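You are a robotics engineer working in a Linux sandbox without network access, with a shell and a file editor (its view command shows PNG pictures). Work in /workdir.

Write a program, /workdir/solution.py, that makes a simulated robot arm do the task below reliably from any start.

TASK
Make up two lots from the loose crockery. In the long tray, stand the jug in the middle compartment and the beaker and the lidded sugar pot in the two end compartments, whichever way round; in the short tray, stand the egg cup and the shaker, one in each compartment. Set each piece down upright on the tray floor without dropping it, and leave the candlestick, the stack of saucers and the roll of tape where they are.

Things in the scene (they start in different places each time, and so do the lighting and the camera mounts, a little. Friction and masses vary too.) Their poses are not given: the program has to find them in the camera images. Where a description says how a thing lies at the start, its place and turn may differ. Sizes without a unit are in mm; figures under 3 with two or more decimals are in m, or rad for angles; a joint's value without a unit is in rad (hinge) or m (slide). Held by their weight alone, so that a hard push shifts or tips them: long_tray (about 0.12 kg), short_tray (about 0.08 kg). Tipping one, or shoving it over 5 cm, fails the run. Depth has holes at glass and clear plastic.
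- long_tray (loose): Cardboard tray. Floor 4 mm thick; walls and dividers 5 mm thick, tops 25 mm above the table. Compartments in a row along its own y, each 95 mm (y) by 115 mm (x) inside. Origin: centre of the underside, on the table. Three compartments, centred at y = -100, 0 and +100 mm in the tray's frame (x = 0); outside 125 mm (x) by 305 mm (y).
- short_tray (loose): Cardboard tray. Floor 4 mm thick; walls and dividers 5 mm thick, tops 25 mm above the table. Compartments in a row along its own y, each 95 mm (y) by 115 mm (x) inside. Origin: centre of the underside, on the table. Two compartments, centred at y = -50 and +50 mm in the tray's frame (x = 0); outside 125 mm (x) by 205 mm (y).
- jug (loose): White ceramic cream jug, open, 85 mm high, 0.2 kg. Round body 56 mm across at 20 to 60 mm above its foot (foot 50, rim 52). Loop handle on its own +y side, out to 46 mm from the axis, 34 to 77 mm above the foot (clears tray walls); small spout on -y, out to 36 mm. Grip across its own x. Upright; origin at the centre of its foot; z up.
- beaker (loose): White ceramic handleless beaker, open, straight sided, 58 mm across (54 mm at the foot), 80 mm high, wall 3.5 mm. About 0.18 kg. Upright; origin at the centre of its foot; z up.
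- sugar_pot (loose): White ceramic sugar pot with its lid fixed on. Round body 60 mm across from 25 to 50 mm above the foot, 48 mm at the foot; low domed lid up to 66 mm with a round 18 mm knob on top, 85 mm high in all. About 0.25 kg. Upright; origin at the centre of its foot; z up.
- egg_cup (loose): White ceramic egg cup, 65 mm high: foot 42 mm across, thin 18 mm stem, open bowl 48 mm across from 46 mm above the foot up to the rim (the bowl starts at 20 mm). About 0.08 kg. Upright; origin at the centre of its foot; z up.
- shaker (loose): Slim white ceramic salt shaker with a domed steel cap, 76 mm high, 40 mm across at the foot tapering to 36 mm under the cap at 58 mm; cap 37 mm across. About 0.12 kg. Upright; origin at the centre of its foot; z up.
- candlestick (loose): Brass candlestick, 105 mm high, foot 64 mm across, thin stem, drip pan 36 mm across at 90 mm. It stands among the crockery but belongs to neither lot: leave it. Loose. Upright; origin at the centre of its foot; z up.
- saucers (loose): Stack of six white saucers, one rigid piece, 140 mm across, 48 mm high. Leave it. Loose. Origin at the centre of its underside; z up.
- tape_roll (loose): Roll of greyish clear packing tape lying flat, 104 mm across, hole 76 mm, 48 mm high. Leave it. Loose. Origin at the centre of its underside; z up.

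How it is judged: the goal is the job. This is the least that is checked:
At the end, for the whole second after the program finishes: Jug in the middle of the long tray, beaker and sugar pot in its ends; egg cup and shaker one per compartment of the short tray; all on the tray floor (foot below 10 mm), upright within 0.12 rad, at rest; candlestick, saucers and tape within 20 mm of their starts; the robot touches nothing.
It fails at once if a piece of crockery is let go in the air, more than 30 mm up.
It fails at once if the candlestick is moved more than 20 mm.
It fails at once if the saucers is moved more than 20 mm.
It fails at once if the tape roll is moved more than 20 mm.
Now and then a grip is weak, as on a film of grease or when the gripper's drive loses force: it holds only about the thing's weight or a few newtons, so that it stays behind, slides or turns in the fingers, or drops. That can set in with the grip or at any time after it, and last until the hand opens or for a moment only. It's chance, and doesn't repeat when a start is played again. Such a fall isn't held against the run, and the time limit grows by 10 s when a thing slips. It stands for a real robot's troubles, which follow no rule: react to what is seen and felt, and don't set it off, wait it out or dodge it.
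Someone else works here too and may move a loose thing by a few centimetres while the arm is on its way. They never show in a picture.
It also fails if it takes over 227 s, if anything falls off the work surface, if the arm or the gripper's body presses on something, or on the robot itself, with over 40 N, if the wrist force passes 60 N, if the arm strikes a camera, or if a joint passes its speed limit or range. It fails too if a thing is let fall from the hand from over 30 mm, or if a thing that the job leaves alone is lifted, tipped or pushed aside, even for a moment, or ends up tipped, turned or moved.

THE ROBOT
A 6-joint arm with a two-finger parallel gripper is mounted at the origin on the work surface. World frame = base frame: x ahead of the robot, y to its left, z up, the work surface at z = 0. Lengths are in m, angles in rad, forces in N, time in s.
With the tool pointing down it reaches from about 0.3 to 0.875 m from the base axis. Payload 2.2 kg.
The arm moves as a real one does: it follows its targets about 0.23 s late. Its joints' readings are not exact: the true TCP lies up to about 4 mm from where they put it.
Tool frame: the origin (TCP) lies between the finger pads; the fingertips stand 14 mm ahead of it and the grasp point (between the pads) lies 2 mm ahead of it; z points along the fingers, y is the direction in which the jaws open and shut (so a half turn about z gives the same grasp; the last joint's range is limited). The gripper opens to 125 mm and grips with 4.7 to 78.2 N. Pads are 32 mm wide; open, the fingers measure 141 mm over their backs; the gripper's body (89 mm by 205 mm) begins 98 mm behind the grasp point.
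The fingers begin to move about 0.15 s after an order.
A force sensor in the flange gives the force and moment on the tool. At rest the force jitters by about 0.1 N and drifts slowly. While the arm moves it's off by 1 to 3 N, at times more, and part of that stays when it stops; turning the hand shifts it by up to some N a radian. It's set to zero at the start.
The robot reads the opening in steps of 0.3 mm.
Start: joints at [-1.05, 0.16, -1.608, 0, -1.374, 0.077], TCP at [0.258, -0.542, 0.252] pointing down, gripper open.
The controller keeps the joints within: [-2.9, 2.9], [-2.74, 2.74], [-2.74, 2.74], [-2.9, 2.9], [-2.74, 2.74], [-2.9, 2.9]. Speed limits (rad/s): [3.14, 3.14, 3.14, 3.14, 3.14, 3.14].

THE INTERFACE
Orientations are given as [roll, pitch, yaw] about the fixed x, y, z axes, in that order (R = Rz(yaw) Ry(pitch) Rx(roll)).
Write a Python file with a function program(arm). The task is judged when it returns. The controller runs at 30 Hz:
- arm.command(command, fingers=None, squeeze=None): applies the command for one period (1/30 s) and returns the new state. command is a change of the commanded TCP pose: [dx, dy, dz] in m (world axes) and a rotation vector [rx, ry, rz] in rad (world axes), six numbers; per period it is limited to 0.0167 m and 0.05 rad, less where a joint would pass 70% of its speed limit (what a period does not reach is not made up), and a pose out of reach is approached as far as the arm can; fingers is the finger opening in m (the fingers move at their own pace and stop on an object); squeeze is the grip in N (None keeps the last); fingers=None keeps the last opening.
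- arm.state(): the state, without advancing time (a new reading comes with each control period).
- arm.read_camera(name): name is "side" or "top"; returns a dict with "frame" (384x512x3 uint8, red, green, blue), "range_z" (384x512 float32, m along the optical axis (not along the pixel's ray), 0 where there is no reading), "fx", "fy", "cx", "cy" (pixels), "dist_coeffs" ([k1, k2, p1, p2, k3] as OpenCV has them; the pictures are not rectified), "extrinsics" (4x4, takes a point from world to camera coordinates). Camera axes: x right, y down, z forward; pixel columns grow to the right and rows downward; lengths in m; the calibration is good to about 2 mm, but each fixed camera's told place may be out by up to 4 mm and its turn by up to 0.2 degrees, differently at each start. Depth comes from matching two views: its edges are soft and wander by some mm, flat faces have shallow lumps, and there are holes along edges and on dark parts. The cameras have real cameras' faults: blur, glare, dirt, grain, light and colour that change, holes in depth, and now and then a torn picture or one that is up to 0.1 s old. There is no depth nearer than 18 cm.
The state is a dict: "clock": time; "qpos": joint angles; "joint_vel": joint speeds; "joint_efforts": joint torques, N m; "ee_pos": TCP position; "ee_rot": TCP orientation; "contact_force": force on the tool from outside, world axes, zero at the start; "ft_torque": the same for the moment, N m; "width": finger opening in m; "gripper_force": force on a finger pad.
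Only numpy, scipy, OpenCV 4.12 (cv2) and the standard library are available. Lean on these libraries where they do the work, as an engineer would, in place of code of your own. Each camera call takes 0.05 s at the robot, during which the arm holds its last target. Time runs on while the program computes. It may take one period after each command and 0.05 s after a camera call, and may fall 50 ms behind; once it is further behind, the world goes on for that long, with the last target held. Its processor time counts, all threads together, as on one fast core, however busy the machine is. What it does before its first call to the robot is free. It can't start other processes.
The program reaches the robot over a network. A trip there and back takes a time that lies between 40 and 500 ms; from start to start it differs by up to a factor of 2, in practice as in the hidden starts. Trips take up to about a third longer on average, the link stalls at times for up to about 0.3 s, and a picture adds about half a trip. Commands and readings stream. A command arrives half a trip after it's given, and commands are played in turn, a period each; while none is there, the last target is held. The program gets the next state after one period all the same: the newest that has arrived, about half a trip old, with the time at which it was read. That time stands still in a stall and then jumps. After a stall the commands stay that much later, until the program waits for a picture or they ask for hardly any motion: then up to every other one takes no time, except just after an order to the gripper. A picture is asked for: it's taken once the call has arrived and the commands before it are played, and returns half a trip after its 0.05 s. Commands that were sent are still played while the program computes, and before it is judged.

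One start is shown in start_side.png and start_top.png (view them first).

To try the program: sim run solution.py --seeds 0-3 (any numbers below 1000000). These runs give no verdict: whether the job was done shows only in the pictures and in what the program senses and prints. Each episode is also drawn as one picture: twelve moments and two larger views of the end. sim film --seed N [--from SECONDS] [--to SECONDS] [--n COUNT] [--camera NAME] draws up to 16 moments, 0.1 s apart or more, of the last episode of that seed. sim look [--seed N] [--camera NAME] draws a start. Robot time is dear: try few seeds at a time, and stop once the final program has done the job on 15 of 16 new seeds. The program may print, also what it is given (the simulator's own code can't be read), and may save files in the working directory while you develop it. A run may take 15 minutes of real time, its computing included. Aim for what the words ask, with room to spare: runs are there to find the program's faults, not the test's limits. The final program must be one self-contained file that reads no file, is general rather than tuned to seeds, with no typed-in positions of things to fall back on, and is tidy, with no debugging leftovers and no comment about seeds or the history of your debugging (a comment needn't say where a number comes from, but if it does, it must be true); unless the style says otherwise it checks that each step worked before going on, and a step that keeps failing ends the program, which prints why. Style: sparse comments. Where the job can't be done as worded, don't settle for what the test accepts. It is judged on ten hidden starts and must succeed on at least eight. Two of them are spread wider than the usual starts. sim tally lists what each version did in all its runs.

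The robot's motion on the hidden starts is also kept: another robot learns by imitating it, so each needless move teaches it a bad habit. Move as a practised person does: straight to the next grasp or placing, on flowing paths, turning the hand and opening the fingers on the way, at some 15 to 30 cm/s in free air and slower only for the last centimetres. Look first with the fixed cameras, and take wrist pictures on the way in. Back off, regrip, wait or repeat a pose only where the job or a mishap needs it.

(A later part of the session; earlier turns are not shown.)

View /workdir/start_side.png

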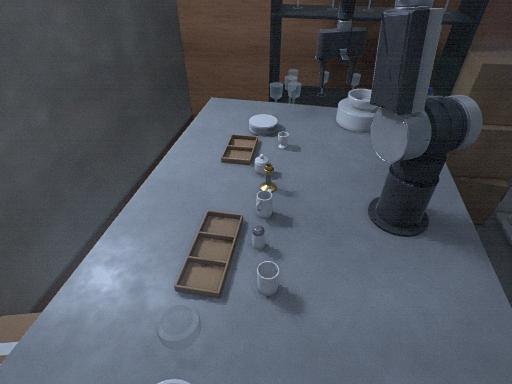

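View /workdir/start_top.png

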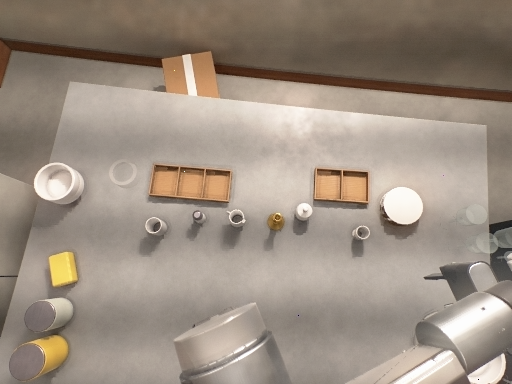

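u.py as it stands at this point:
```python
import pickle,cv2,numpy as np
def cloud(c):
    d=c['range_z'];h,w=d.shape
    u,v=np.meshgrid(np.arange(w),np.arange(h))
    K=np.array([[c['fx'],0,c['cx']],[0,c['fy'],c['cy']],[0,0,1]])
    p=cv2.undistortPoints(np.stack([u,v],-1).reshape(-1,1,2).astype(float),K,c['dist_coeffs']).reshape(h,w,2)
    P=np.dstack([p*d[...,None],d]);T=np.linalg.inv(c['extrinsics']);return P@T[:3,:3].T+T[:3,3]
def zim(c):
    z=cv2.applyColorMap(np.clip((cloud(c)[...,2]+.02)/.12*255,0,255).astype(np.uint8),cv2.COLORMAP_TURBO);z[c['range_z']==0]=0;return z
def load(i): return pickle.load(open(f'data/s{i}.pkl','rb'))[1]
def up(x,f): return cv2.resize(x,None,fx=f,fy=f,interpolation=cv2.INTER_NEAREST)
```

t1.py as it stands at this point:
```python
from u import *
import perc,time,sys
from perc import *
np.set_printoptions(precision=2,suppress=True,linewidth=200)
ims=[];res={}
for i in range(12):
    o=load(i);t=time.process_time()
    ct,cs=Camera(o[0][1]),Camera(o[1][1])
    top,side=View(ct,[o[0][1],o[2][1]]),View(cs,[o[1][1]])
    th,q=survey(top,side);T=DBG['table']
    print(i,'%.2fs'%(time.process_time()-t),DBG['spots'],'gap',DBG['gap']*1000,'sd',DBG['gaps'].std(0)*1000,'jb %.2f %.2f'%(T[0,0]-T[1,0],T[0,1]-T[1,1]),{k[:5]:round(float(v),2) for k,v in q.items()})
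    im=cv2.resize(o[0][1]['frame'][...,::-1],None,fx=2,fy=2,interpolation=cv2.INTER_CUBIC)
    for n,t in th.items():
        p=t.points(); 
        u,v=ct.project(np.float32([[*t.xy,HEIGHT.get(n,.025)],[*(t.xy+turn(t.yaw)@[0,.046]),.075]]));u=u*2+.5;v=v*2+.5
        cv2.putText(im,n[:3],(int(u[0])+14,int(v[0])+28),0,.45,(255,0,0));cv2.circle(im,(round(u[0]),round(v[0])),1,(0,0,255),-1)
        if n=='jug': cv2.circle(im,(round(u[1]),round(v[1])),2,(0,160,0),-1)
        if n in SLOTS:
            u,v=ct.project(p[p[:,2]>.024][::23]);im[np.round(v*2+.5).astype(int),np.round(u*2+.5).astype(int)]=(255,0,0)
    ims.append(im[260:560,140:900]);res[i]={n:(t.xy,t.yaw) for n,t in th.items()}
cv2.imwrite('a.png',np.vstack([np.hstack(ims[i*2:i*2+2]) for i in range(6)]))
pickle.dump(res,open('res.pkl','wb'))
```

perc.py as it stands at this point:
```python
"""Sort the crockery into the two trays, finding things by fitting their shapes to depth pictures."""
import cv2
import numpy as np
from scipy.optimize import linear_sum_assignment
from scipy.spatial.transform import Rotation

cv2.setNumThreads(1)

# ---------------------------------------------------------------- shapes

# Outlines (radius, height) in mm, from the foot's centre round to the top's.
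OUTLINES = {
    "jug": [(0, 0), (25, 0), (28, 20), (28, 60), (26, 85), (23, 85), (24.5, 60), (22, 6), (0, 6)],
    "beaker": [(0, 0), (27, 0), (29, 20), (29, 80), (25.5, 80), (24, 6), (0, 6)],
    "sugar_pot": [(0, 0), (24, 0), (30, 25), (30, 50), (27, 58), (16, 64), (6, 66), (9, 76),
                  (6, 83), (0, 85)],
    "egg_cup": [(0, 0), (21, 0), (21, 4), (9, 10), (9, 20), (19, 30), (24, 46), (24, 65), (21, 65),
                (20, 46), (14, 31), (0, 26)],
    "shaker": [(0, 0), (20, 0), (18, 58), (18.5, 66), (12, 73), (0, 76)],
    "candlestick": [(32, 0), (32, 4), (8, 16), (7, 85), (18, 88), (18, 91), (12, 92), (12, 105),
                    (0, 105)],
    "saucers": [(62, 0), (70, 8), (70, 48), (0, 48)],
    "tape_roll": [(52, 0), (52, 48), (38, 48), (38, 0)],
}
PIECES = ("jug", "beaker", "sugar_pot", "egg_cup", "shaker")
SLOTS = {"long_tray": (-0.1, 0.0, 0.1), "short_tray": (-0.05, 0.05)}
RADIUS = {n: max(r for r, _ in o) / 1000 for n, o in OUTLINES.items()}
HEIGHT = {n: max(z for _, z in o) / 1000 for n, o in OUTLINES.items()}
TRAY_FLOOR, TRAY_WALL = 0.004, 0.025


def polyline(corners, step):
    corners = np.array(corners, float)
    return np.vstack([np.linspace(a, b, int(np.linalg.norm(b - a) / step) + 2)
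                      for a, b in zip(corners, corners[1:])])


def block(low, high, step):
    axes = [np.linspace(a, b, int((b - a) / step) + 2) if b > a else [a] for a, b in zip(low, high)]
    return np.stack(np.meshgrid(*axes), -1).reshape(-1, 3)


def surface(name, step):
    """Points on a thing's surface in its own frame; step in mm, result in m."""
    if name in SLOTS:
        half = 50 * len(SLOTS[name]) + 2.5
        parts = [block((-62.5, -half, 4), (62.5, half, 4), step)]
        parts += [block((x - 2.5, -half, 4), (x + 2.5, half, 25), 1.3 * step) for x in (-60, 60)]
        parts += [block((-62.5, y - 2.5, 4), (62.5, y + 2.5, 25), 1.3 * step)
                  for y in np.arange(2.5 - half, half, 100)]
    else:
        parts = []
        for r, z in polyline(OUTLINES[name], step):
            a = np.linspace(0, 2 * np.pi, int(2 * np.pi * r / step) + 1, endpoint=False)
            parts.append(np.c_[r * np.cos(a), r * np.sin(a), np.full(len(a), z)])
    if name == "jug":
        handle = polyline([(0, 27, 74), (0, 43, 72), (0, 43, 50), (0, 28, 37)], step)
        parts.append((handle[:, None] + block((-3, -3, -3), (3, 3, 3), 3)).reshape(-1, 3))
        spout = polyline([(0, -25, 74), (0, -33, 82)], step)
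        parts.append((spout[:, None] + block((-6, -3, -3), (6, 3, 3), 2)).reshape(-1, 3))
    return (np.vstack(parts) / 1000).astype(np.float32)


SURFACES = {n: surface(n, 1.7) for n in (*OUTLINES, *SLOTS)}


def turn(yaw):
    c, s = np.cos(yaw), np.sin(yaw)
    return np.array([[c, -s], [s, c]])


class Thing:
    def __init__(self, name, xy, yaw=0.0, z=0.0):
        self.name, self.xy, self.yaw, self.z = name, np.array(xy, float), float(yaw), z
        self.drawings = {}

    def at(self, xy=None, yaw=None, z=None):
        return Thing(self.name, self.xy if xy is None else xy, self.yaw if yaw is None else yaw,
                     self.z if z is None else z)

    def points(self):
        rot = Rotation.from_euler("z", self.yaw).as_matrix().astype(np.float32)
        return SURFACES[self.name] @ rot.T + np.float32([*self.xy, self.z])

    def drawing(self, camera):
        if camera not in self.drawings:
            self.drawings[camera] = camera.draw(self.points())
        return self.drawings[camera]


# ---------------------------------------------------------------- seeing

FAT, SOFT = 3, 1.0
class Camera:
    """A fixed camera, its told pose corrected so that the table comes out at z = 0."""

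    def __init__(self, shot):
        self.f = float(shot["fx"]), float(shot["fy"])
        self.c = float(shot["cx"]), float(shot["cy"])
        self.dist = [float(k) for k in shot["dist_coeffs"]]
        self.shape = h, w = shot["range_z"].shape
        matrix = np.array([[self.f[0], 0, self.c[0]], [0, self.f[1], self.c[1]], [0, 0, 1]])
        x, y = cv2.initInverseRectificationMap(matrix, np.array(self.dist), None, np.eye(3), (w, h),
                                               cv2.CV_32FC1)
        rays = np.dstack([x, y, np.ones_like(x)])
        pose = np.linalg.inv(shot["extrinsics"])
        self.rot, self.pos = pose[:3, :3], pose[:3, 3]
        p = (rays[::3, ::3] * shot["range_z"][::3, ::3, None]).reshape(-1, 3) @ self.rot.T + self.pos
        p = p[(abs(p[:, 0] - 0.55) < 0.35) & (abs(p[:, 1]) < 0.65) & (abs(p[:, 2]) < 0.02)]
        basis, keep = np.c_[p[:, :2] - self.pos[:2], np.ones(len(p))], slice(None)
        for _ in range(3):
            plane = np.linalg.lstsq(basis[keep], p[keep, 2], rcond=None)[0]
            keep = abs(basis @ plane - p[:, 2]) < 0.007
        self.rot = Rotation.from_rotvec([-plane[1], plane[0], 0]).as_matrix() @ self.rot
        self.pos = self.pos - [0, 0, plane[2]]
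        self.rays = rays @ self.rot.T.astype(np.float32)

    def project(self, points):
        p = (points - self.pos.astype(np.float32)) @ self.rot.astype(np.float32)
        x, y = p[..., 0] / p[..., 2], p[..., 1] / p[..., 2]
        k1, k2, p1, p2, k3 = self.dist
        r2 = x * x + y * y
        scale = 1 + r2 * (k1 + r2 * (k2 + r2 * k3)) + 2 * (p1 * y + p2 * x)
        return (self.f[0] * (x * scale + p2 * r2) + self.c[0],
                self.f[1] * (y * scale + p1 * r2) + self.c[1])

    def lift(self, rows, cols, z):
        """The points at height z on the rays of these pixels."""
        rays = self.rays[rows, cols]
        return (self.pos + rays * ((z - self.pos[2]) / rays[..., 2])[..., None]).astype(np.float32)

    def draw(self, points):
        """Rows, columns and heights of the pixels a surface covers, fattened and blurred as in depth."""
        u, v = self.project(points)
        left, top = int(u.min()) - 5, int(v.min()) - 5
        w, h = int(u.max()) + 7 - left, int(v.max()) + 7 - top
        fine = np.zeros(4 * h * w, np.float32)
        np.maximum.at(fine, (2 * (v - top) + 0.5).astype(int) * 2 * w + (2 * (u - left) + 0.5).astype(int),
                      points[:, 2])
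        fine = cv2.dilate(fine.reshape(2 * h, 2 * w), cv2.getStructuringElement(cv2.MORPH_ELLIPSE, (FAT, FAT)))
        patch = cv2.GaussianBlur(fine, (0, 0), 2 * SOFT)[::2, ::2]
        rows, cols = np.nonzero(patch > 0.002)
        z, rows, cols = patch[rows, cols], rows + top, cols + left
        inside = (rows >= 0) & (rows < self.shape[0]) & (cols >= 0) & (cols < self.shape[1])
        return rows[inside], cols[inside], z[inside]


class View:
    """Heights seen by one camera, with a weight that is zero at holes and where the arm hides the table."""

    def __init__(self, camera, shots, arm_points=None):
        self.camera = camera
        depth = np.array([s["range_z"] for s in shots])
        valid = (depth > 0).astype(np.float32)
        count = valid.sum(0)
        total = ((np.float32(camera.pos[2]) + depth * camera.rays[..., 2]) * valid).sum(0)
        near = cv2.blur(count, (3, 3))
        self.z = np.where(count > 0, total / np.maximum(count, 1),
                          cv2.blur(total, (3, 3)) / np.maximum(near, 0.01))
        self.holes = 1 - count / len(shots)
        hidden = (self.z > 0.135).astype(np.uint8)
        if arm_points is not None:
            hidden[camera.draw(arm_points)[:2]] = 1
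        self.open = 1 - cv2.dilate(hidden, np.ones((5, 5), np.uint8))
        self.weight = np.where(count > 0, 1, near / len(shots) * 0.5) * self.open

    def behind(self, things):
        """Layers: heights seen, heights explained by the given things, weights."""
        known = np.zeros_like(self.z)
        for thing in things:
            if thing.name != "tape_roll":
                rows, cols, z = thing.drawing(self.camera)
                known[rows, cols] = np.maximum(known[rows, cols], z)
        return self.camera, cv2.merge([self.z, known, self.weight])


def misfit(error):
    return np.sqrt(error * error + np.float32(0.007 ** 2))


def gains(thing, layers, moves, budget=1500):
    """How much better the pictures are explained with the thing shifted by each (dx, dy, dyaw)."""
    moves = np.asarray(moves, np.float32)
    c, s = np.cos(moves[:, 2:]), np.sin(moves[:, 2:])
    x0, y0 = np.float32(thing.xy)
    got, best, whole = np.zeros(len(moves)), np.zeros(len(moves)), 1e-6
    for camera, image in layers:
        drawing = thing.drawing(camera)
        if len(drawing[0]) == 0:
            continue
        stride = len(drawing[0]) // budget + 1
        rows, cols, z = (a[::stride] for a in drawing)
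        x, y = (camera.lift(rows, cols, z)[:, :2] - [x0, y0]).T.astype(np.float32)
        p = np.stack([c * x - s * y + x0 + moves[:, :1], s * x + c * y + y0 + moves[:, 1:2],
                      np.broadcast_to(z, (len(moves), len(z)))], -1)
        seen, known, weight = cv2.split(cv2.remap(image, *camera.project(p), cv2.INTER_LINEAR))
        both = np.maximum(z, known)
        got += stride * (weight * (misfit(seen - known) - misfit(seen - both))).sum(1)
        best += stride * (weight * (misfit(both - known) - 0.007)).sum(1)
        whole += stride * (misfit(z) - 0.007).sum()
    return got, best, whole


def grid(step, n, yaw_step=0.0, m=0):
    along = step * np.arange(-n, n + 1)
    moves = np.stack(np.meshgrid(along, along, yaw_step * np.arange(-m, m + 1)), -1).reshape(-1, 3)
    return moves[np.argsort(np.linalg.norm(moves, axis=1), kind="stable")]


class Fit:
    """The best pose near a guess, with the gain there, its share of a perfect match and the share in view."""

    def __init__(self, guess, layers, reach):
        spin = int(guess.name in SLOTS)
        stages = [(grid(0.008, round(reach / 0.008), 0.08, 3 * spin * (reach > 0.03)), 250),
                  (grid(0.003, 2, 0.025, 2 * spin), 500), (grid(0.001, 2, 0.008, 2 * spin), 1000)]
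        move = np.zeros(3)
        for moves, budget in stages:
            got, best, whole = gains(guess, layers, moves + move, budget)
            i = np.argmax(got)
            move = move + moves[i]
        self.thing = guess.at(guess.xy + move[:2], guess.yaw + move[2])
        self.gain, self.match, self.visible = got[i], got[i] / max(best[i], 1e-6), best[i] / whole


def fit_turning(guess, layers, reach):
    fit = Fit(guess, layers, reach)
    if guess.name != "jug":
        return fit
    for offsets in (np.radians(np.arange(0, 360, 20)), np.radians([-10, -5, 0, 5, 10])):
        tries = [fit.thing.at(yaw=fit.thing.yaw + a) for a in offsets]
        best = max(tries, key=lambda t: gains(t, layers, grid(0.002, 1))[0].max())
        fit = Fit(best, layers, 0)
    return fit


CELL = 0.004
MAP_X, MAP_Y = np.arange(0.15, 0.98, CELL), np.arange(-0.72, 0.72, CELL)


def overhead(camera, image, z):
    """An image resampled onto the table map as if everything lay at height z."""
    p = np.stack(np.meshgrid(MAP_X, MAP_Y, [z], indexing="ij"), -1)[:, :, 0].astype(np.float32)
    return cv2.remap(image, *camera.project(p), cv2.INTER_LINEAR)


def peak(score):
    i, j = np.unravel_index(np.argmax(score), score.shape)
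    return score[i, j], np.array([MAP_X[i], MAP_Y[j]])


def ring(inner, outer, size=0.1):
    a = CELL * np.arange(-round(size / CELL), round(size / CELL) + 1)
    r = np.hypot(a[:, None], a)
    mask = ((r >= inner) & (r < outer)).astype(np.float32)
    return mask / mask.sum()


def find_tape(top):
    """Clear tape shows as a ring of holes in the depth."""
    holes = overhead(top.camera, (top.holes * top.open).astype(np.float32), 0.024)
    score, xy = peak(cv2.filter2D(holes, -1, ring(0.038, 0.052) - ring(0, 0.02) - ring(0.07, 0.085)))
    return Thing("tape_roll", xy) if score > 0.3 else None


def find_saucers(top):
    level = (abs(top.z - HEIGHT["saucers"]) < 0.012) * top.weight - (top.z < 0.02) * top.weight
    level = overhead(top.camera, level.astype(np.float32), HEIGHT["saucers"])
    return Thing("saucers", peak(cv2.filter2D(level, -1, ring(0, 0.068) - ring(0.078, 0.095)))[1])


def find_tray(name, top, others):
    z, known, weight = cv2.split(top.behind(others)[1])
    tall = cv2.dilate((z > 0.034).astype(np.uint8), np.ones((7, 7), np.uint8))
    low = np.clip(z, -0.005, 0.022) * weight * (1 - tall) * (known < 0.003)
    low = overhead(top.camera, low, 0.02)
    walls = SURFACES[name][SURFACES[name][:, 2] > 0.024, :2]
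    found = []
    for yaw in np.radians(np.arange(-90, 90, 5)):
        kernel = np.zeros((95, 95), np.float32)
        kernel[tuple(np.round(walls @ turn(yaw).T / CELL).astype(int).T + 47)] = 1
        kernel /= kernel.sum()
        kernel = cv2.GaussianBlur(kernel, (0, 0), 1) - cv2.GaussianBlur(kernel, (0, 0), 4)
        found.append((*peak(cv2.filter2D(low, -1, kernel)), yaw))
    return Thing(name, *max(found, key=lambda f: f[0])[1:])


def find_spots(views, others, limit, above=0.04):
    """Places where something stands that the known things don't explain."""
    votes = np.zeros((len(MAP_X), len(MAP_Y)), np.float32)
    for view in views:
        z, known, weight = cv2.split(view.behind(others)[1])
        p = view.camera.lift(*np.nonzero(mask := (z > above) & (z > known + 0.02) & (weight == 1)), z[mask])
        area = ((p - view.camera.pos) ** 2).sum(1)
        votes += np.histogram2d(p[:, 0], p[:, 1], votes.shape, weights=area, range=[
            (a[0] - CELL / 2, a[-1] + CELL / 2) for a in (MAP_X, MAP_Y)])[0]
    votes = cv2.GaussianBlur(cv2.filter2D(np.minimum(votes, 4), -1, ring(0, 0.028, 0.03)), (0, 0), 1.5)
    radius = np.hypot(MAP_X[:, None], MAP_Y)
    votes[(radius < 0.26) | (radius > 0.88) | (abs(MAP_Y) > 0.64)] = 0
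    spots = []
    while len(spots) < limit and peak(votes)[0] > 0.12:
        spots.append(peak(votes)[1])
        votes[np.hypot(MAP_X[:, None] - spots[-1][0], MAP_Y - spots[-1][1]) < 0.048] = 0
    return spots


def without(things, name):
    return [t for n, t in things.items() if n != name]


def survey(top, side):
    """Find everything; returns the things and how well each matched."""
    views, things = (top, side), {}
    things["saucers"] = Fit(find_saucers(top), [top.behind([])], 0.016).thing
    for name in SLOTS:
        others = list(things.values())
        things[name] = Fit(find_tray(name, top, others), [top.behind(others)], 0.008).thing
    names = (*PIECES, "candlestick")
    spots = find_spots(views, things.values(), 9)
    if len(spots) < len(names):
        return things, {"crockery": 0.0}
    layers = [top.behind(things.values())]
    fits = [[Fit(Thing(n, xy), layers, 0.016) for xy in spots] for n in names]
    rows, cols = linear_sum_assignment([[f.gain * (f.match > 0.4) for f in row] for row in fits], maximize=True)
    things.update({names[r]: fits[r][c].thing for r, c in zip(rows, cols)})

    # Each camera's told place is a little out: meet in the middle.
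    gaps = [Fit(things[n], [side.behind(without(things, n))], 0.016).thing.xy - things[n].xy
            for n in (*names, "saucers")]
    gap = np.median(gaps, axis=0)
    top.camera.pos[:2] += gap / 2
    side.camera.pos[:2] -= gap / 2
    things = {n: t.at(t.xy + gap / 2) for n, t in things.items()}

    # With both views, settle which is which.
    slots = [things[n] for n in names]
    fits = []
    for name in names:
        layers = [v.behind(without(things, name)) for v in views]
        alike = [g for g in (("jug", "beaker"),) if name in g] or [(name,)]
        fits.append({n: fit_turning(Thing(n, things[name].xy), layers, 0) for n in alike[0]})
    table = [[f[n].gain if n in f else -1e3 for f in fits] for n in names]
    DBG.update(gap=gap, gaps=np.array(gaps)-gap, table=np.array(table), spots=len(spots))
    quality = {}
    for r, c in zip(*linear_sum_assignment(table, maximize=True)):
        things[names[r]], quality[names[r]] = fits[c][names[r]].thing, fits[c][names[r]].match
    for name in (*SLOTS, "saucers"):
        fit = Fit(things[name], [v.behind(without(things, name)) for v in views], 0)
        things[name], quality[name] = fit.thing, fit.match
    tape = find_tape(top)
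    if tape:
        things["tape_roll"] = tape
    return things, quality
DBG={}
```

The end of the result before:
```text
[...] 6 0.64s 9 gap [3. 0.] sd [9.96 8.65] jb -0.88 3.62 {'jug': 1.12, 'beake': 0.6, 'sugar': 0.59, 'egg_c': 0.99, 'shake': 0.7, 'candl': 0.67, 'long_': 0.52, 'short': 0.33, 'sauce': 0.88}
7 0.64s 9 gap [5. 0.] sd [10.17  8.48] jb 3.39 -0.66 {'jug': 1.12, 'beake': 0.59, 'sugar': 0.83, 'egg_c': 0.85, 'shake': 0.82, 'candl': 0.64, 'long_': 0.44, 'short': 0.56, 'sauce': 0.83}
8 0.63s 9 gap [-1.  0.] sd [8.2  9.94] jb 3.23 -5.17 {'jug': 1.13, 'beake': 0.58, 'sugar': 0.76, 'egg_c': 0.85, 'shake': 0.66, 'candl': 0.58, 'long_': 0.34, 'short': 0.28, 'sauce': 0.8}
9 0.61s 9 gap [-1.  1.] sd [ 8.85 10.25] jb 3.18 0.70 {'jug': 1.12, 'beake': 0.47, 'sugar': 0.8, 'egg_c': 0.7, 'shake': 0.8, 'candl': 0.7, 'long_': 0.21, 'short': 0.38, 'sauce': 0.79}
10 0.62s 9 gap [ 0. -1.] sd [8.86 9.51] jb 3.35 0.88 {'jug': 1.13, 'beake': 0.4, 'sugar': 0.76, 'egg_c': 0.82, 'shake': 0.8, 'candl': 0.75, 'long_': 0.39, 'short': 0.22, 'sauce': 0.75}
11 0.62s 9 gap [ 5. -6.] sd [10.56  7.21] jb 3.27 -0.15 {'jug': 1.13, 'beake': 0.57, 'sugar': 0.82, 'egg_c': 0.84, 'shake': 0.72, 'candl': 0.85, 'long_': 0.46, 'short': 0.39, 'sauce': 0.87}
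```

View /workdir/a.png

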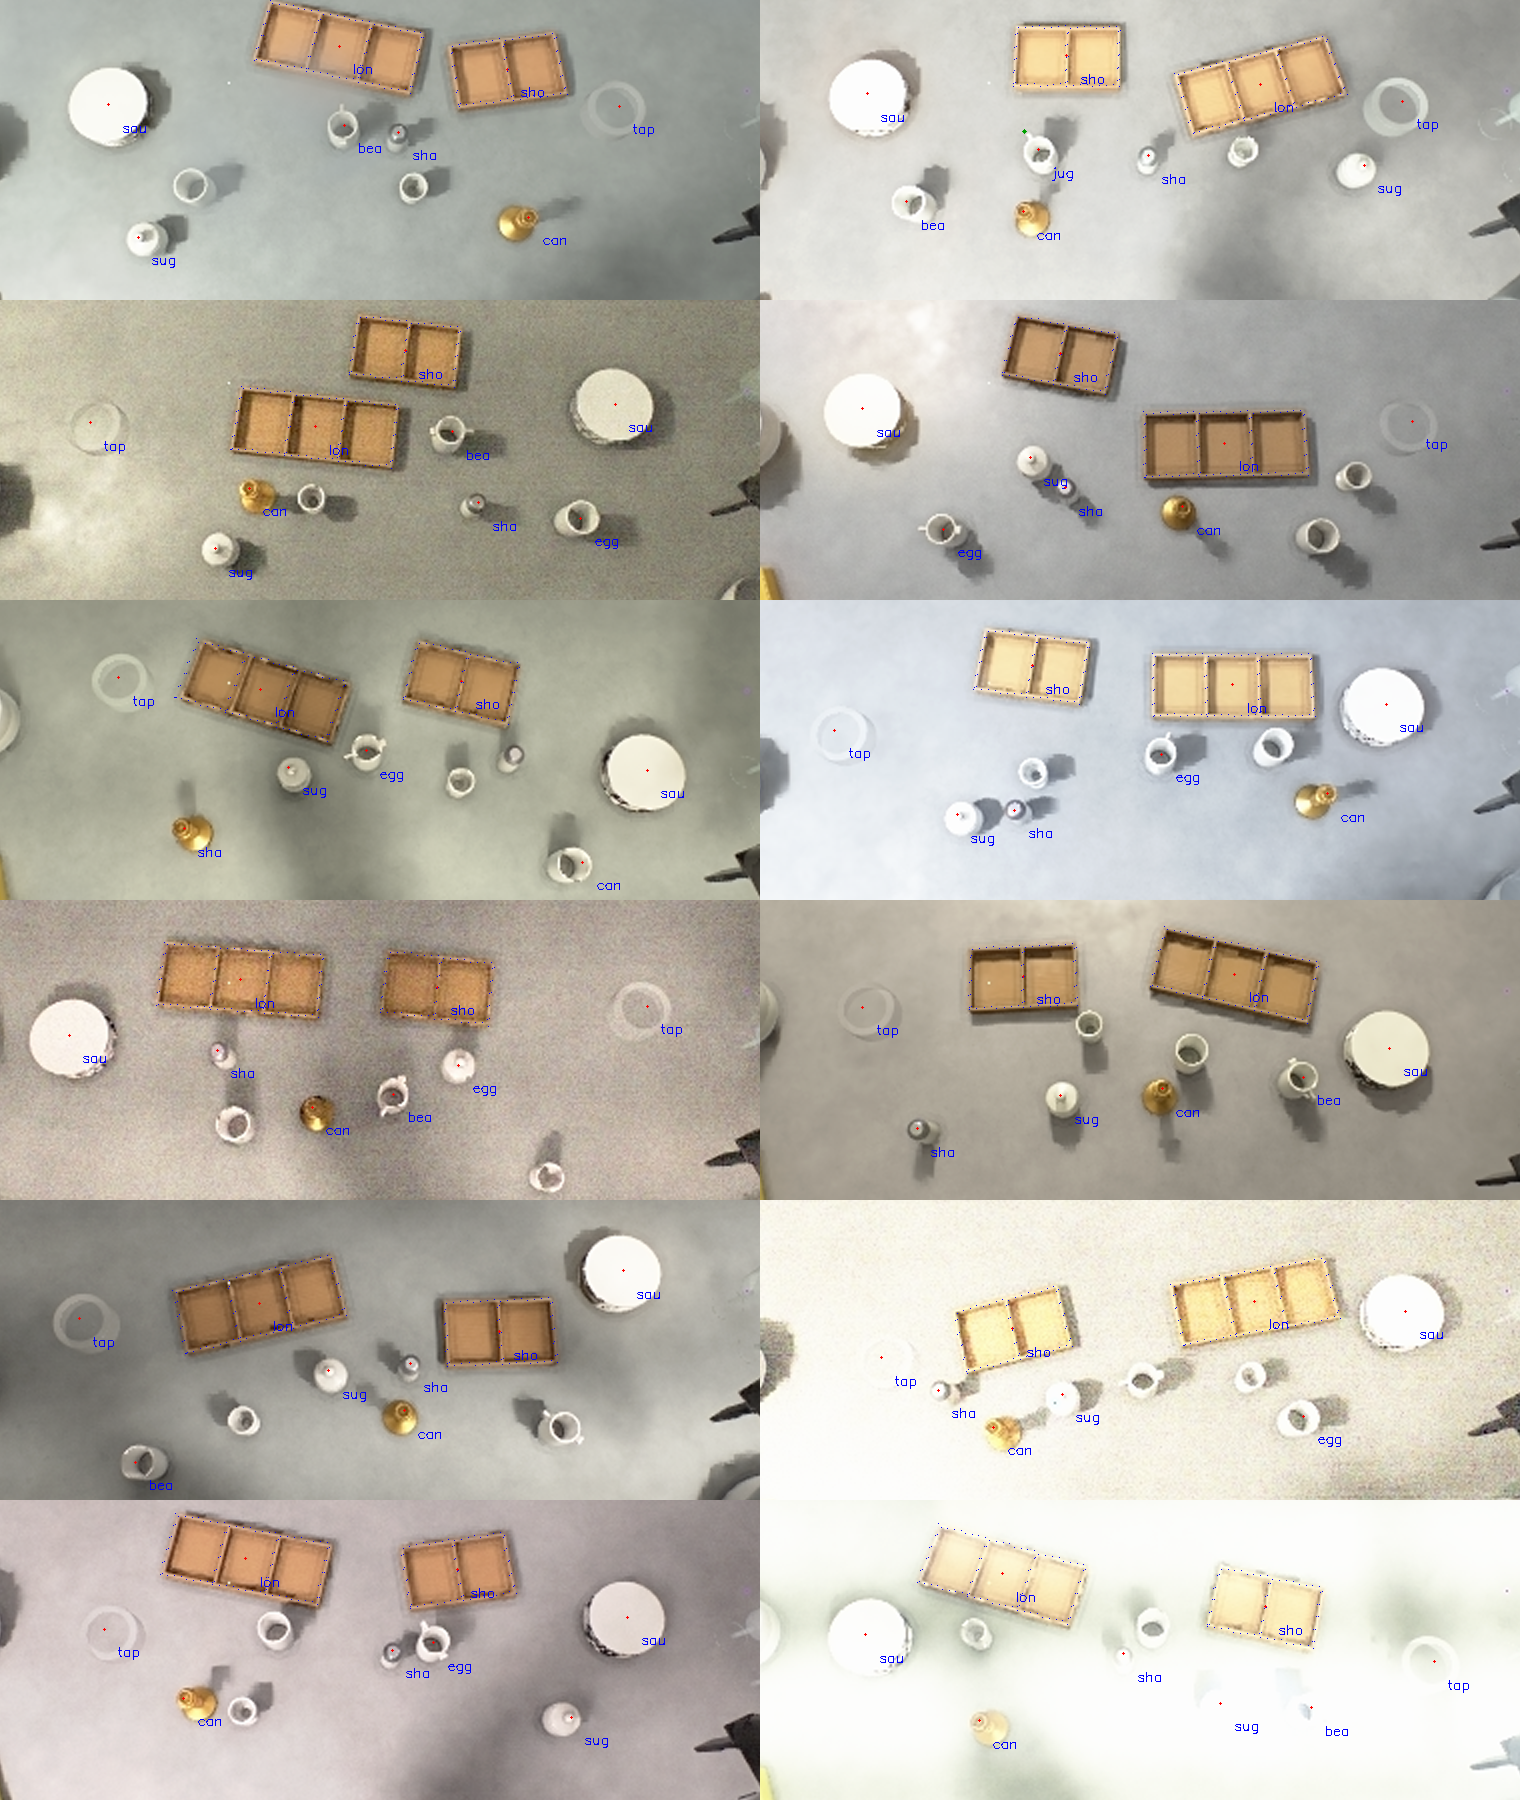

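```bash
cd /workdir; python3 - <<'E'
from u import *
from perc import *
import perc
np.set_printoptions(precision=2,suppress=True,linewidth=200)
for i in (0,1,2,4):
    o=load(i)
    ct,cs=Camera(o[0][1]),Camera(o[1][1])
    top,side=View(ct,[o[0][1],o[2][1]]),View(cs,[o[1][1]])
    th,q=survey(top,side)
    print(np.array(find_spots((top,side),[th[n] for n in (*SLOTS,'saucers')],12)).tolist().__repr__()[:0],*find_spots((top,side),[th[n] for n in (*SLOTS,'saucers')],14))
cv2.imwrite('a.png',up(np.hstack([zim(o[0][1]),zim(o[1][1])]),2))
E
```

View /workdir/a.png

```text
 [0.35 0.39] [0.54 0.04] [ 0.16 -0.61] [0.44 0.3 ] [ 0.53 -0.06] [ 0.2  -0.64] [0.19 0.64] [ 0.37 -0.28] [ 0.43 -0.08] [0.59 0.04] [ 0.53 -0.01] [0.44 0.26] [0.23 0.64] [0.38 0.35]
 [ 0.45 -0.4 ] [0.5  0.16] [ 0.17 -0.64] [0.42 0.4 ] [ 0.15 -0.6 ] [0.18 0.64] [ 0.49 -0.03] [0.39 0.19] [ 0.5  -0.21] [0.44 0.35] [ 0.22 -0.64] [0.42 0.44] [0.48 0.12] [0.47 0.39]
 [0.35 0.28] [ 0.15 -0.61] [ 0.34 -0.36] [ 0.52 -0.14] [ 0.39 -0.18] [ 0.19 -0.64] [0.45 0.21] [0.19 0.64] [0.42 0.11] [ 0.35 -0.41] [ 0.52 -0.19] [ 0.19 -0.59] [0.32 0.32] [ 0.56 -0.16]
 [0.45 0.15] [0.19 0.64] [ 0.15 -0.62] [0.5  0.03] [ 0.33 -0.34] [ 0.52 -0.25] [0.33 0.32] [ 0.19 -0.64] [ 0.33 -0.39] [ 0.47 -0.16] [0.24 0.64] [ 0.51 -0.02] [0.49 0.64] [0.45 0.1 ]
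```

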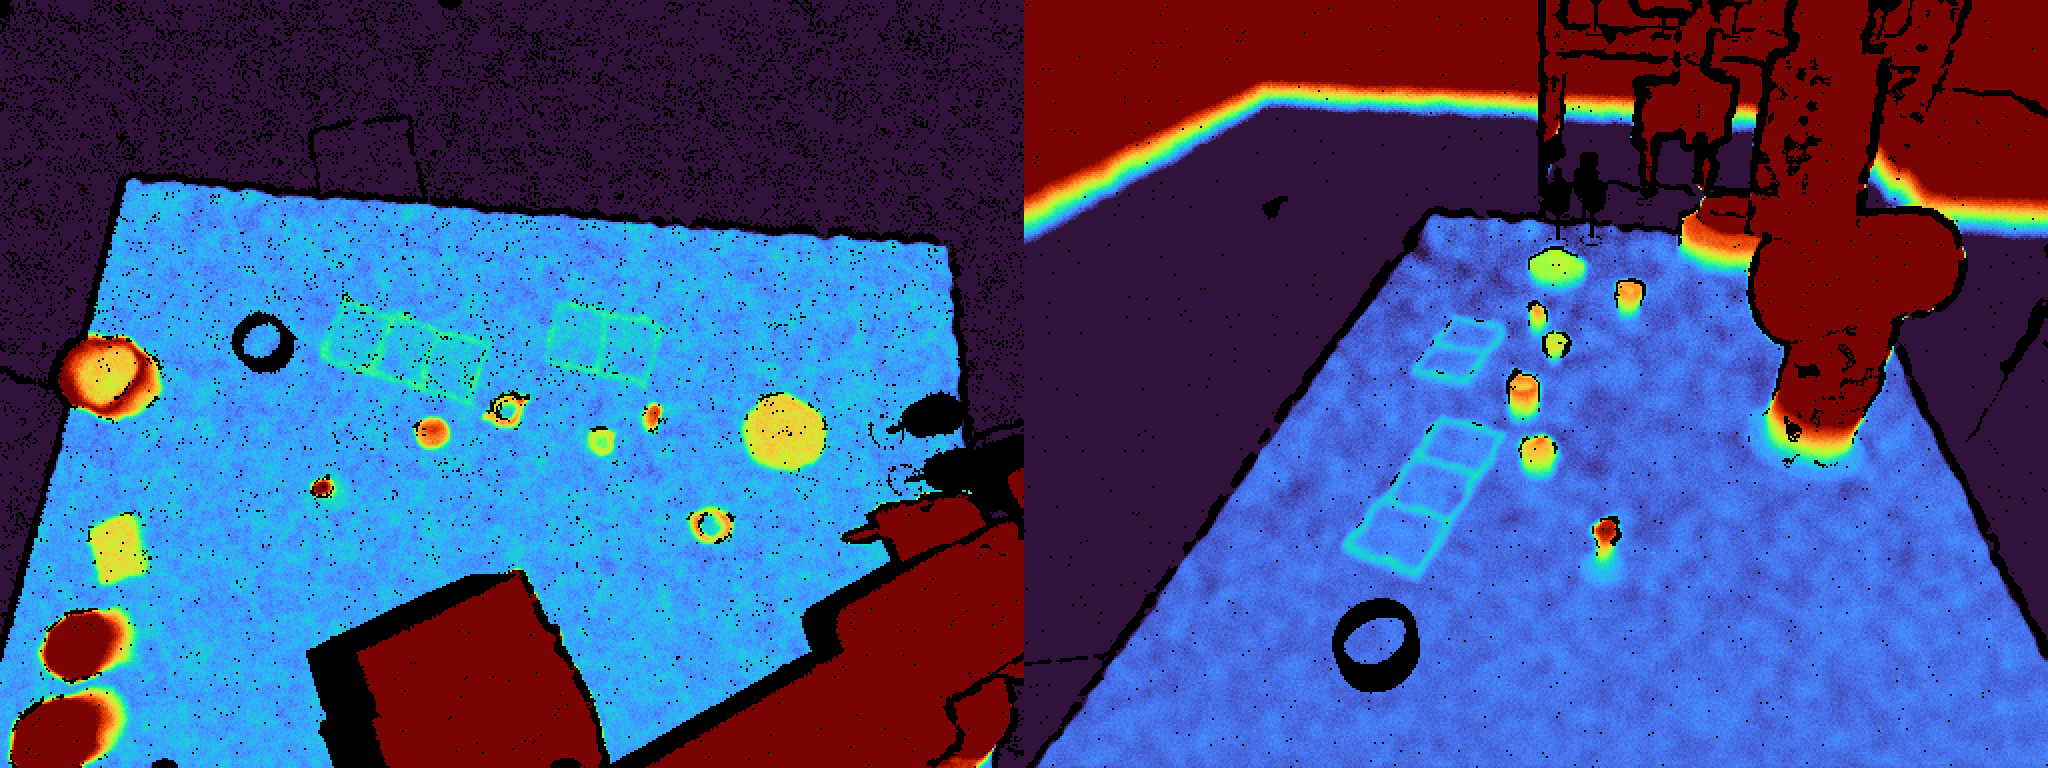

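```bash
cd /workdir; python3 - <<'E'
s=open('perc.py').read()
a=s.index('def find_spots');b=s.index('def without')
s=s[:a]+'''def find_spot(layers, above):
    """The place with the most unexplained surface above a height, and how much there is."""
    votes = np.zeros((len(MAP_X), len(MAP_Y)), np.float32)
    for camera, image in layers:
        z, known, weight = cv2.split(image)
        mask = (z > above) & (z > known + 0.02) & (weight == 1)
        p = camera.lift(*np.nonzero(mask), z[mask])
        votes += np.histogram2d(p[:, 0], p[:, 1], votes.shape, weights=((p - camera.pos) ** 2).sum(1),
                                range=[(a[0] - CELL / 2, a[-1] + CELL / 2) for a in (MAP_X, MAP_Y)])[0]
    votes = cv2.filter2D(np.minimum(votes, 4) * WORK_AREA, -1, ring(0, 0.028, 0.03))
    return peak(cv2.GaussianBlur(votes, (0, 0), 1.5))


'''+s[b:]
s=s.replace('''MAP_X, MAP_Y = np.arange(0.15, 0.98, CELL), np.arange(-0.72, 0.72, CELL)
''','''MAP_X, MAP_Y = np.arange(0.15, 0.98, CELL), np.arange(-0.72, 0.72, CELL)
WORK_AREA = (MAP_X[:, None] > 0.23) & (abs(MAP_Y) < 0.58) & (np.hypot(MAP_X[:, None], MAP_Y) < 0.9)
''')
a=s.index('    spots = find_spots');b=s.index("    # Each camera's")
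s=s[:a]+'''    found, fits = [], []
    while len(found) < len(names) + 2:
        layers = [v.behind([*things.values(), *found]) for v in views]
        amount, xy = find_spot(layers, 0.04)
        DBG.setdefault('am',[]).append(round(float(amount),2))
        if amount < 0.25:
            break
        fits.append([Fit(Thing(n, xy), layers[:1], 0.024) for n in names])
        found.append(max(fits[-1], key=lambda f: f.gain).thing)
    if len(found) < len(names):
        return things, {"crockery": 0.0}
    rows, cols = linear_sum_assignment([[f.gain for f in row] for row in fits], maximize=True)
    things.update({names[c]: fits[r][c].thing for r, c in zip(rows, cols)})

'''+s[b:]
a=s.index('    slots = [things');b=s.index("    DBG.update")
s=s[:a]+'''    fits = []
    for name in names:
        layers = [v.behind(without(things, name)) for v in views]
        fits.append({n: fit_turning(Thing(n, things[name].xy), layers, 0) for n in names})
    table = [[f[n].gain for f in fits] for n in names]
'''+s[b:]
s=s.replace("spots=len(spots)","spots=DBG.pop('am')")
open('perc.py','w').write(s)
E
export OMP_NUM_THREADS=1 OPENBLAS_NUM_THREADS=1; python3 t1.py
cat > t2.py <<'E'
from u import *
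import perc
from perc import *
S=[]
for i in range(12):
    o=load(i);ct,cs=Camera(o[0][1]),Camera(o[1][1])
    top,side=View(ct,[o[0][1],o[2][1]]),View(cs,[o[1][1],o[3][1]])
    S.append((top,side,survey(top,side)[0]))
for fat in (1,3,5,7):
  for soft in (.7,1,1.3,1.6):
    perc.FAT,perc.SOFT=fat,soft
    g=np.zeros((2,9))
    for top,side,th in S:
        th={n:t.at() for n,t in th.items() if n!='tape_roll'}
        for k,v in enumerate((top,side)):
            for j,n in enumerate(th): g[k,j]+=Fit(th[n],[v.behind(without(th,n))],0).gain
    print(fat,soft,g.round(0).tolist(),g.sum(1).round(0))
print(list(th))
E
python3 t2.py
```

View /workdir/a.png

```text
0 0.85s [2.69, 1.49, 1.31, 1.25, 1.01, 0.84, 0.57, 0.57] gap [-1. -1.] sd [2.25 2.95] jb -4.12 -0.13 {'jug': 0.65, 'beake': 0.61, 'sugar': 0.85, 'egg_c': 0.55, 'shake': 0.66, 'candl': 0.51, 'long_': 0.42, 'short': 0.34, 'sauce': 0.86}
1 0.83s [2.24, 1.49, 1.27, 1.24, 1.13, 0.98, 0.53, 0.53] gap [ 2. -4.] sd [2.42 2.6 ] jb -4.48 -1.54 {'jug': 0.52, 'beake': 0.63, 'sugar': 0.81, 'egg_c': 0.55, 'shake': 0.62, 'candl': 0.76, 'long_': 0.33, 'short': 0.39, 'sauce': 0.9}
2 0.82s [2.5, 1.5, 1.41, 1.18, 1.17, 0.92, 0.57, 0.44] gap [3. 0.] sd [1.77 1.67] jb -1.49 -1.76 {'jug': 0.37, 'beake': 0.54, 'sugar': 0.84, 'egg_c': 0.44, 'shake': 0.64, 'candl': 0.7, 'long_': 0.4, 'short': 0.28, 'sauce': 0.86}
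3 0.80s [2.29, 1.36, 1.28, 1.19, 1.14, 1.06, 0.38, 0.38] gap [-1. -1.] sd [1.83 2.07] jb 0.64 -2.08 {'jug': 0.67, 'beake': 0.51, 'sugar': 0.73, 'egg_c': 0.44, 'shake': 0.67, 'candl': 0.61, 'long_': 0.37, 'short': 0.42, 'sauce': 0.89}
4 0.79s [2.3, 1.4, 1.37, 1.2, 1.08, 0.89, 0.59, 0.44] gap [ 8. -3.] sd [3.31 4.45] jb 0.24 -1.92 {'jug': 0.56, 'beake': 0.54, 'sugar': 0.76, 'egg_c': 0.39, 'shake': 0.55, 'candl': 0.55, 'long_': 0.49, 'short': 0.36, 'sauce': 0.81}
5 0.77s [2.46, 1.48, 1.42, 1.32, 1.14, 1.1, 0.39, 0.39] gap [1. 0.] sd [1.68 2.31] jb -0.79 -2.34 {'jug': 0.47, 'beake': 0.58, 'sugar': 0.76, 'egg_c': 0.54, 'shake': 0.72, 'candl': 0.53, 'long_': 0.42, 'short': 0.44, 'sauce': 0.86}
6 0.78s [2.09, 1.28, 1.27, 1.21, 1.2, 1.13, 0.52, 0.45] gap [3. 0.] sd [2.56 1.88] jb -0.99 -4.28 {'jug': 0.49, 'beake': 0.64, 'sugar': 0.64, 'egg_c': 0.51, 'shake': 0.7, 'candl': 0.67, 'long_': 0.52, 'short': 0.33, 'sauce': 0.88}
7 0.80s [2.33, 1.65, 1.49, 1.18, 1.16, 1.05, 0.48, 0.36] gap [5. 0.] sd [2.12 2.42] jb -0.60 -2.16 {'jug': 0.48, 'beake': 0.56, 'sugar': 0.83, 'egg_c': 0.52, 'shake': 0.82, 'candl': 0.64, 'long_': 0.44, 'short': 0.56, 'sauce': 0.83}
8 0.81s [2.19, 1.68, 1.37, 1.25, 1.11, 1.04, 0.19] gap [0. 2.] sd [1.59 3.66] jb -5.23 -0.13 {'jug': 0.57, 'beake': 0.59, 'sugar': 0.77, 'egg_c': 0.56, 'shake': 0.65, 'candl': 0.59, 'long_': 0.35, 'short': 0.29, 'sauce': 0.8}
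9 0.84s [2.14, 1.56, 1.4, 1.29, 1.21, 1.0, 0.43, 0.43] gap [0. 3.] sd [2.81 2.92] jb -0.66 -1.74 {'jug': 0.52, 'beake': 0.4, 'sugar': 0.79, 'egg_c': 0.37, 'shake': 0.79, 'candl': 0.7, 'long_': 0.22, 'short': 0.38, 'sauce': 0.79}
10 0.83s [2.2, 1.41, 1.4, 1.4, 1.26, 1.09, 0.54, 0.54] gap [0. 0.] sd [1.46 4.7 ] jb -1.47 -3.46 {'jug': 0.38, 'beake': 0.59, 'sugar': 0.75, 'egg_c': 0.57, 'shake': 0.78, 'candl': 0.75, 'long_': 0.4, 'short': 0.23, 'sauce': 0.75}
11 0.78s [2.15, 1.49, 1.41, 1.28, 1.25, 1.22, 0.12] gap [ 6. -5.] sd [1.48 1.6 ] jb -0.06 -2.30 {'jug': 0.52, 'beake': 0.58, 'sugar': 0.83, 'egg_c': 0.62, 'shake': 0.71, 'candl': 0.84, 'long_': 0.47, 'short': 0.37, 'sauce': 0.88}
1 0.7 [[528.0, 85.0, 54.0, 139.0, 78.0, 80.0, 67.0, 62.0, 50.0], [462.0, 116.0, 72.0, 147.0, 184.0, 144.0, 100.0, 106.0, 77.0]] [1143. 1408.]
1 1 [[533.0, 95.0, 62.0, 142.0, 84.0, 87.0, 71.0, 66.0, 54.0], [465.0, 123.0, 76.0, 149.0, 189.0, 147.0, 102.0, 109.0, 79.0]] [1195. 1440.]
1 1.3 [[535.0, 102.0, 67.0, 143.0, 88.0, 92.0, 74.0, 69.0, 56.0], [466.0, 126.0, 79.0, 150.0, 190.0, 148.0, 104.0, 111.0, 81.0]] [1226. 1455.]
1 1.6 [[535.0, 104.0, 68.0, 142.0, 89.0, 93.0, 74.0, 70.0, 57.0], [464.0, 127.0, 80.0, 150.0, 190.0, 148.0, 103.0, 110.0, 80.0]] [1233. 1452.]
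3 0.7 [[515.0, 61.0, 36.0, 132.0, 60.0, 62.0, 57.0, 49.0, 38.0], [581.0, 99.0, 60.0, 144.0, 173.0, 135.0, 94.0, 99.0, 71.0]] [1010. 1456.]
3 1 [[519.0, 70.0, 44.0, 135.0, 65.0, 67.0, 60.0, 53.0, 41.0], [584.0, 106.0, 65.0, 146.0, 176.0, 137.0, 96.0, 102.0, 73.0]] [1054. 1485.]
3 1.3 [[522.0, 79.0, 49.0, 136.0, 68.0, 71.0, 62.0, 55.0, 44.0], [586.0, 111.0, 68.0, 148.0, 178.0, 139.0, 98.0, 103.0, 74.0]] [1086. 1504.]
3 1.6 [[523.0, 83.0, 54.0, 136.0, 69.0, 73.0, 64.0, 57.0, 45.0], [586.0, 113.0, 70.0, 148.0, 178.0, 139.0, 98.0, 103.0, 74.0]] [1103. 1510.]
5 0.7 [[487.0, 22.0, 8.0, 114.0, 27.0, 29.0, 36.0, 27.0, 18.0], [556.0, 66.0, 38.0, 127.0, 148.0, 115.0, 80.0, 82.0, 57.0]] [ 767. 1270.]
5 1 [[491.0, 30.0, 16.0, 116.0, 30.0, 32.0, 39.0, 29.0, 20.0], [559.0, 72.0, 42.0, 129.0, 150.0, 118.0, 81.0, 84.0, 58.0]] [ 804. 1294.]
5 1.3 [[494.0, 39.0, 21.0, 118.0, 33.0, 35.0, 40.0, 31.0, 22.0], [562.0, 77.0, 46.0, 131.0, 152.0, 119.0, 83.0, 85.0, 59.0]] [ 832. 1313.]
5 1.6 [[496.0, 46.0, 26.0, 119.0, 35.0, 37.0, 42.0, 33.0, 24.0], [563.0, 81.0, 48.0, 132.0, 152.0, 120.0, 83.0, 86.0, 60.0]] [ 856. 1325.]
7 0.7 [[461.0, -19.0, -22.0, 95.0, -3.0, -3.0, 16.0, 5.0, -1.0], [535.0, 34.0, 16.0, 109.0, 122.0, 94.0, 63.0, 63.0, 41.0]] [ 529. 1076.]
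7 1 [[464.0, -10.0, -14.0, 97.0, -1.0, -0.0, 18.0, 7.0, 1.0], [537.0, 40.0, 20.0, 111.0, 123.0, 96.0, 65.0, 65.0, 43.0]] [ 562. 1099.]
7 1.3 [[468.0, -4.0, -10.0, 99.0, 2.0, 2.0, 19.0, 9.0, 3.0], [539.0, 45.0, 23.0, 113.0, 125.0, 98.0, 66.0, 66.0, 44.0]] [ 588. 1120.]
7 1.6 [[471.0, 4.0, -4.0, 101.0, 4.0, 4.0, 21.0, 10.0, 4.0], [541.0, 50.0, 26.0, 114.0, 126.0, 99.0, 67.0, 67.0, 45.0]] [ 615. 1135.]
['saucers', 'long_tray', 'short_tray', 'sugar_pot', 'jug', 'candlestick', 'beaker', 'egg_cup', 'shaker']
```

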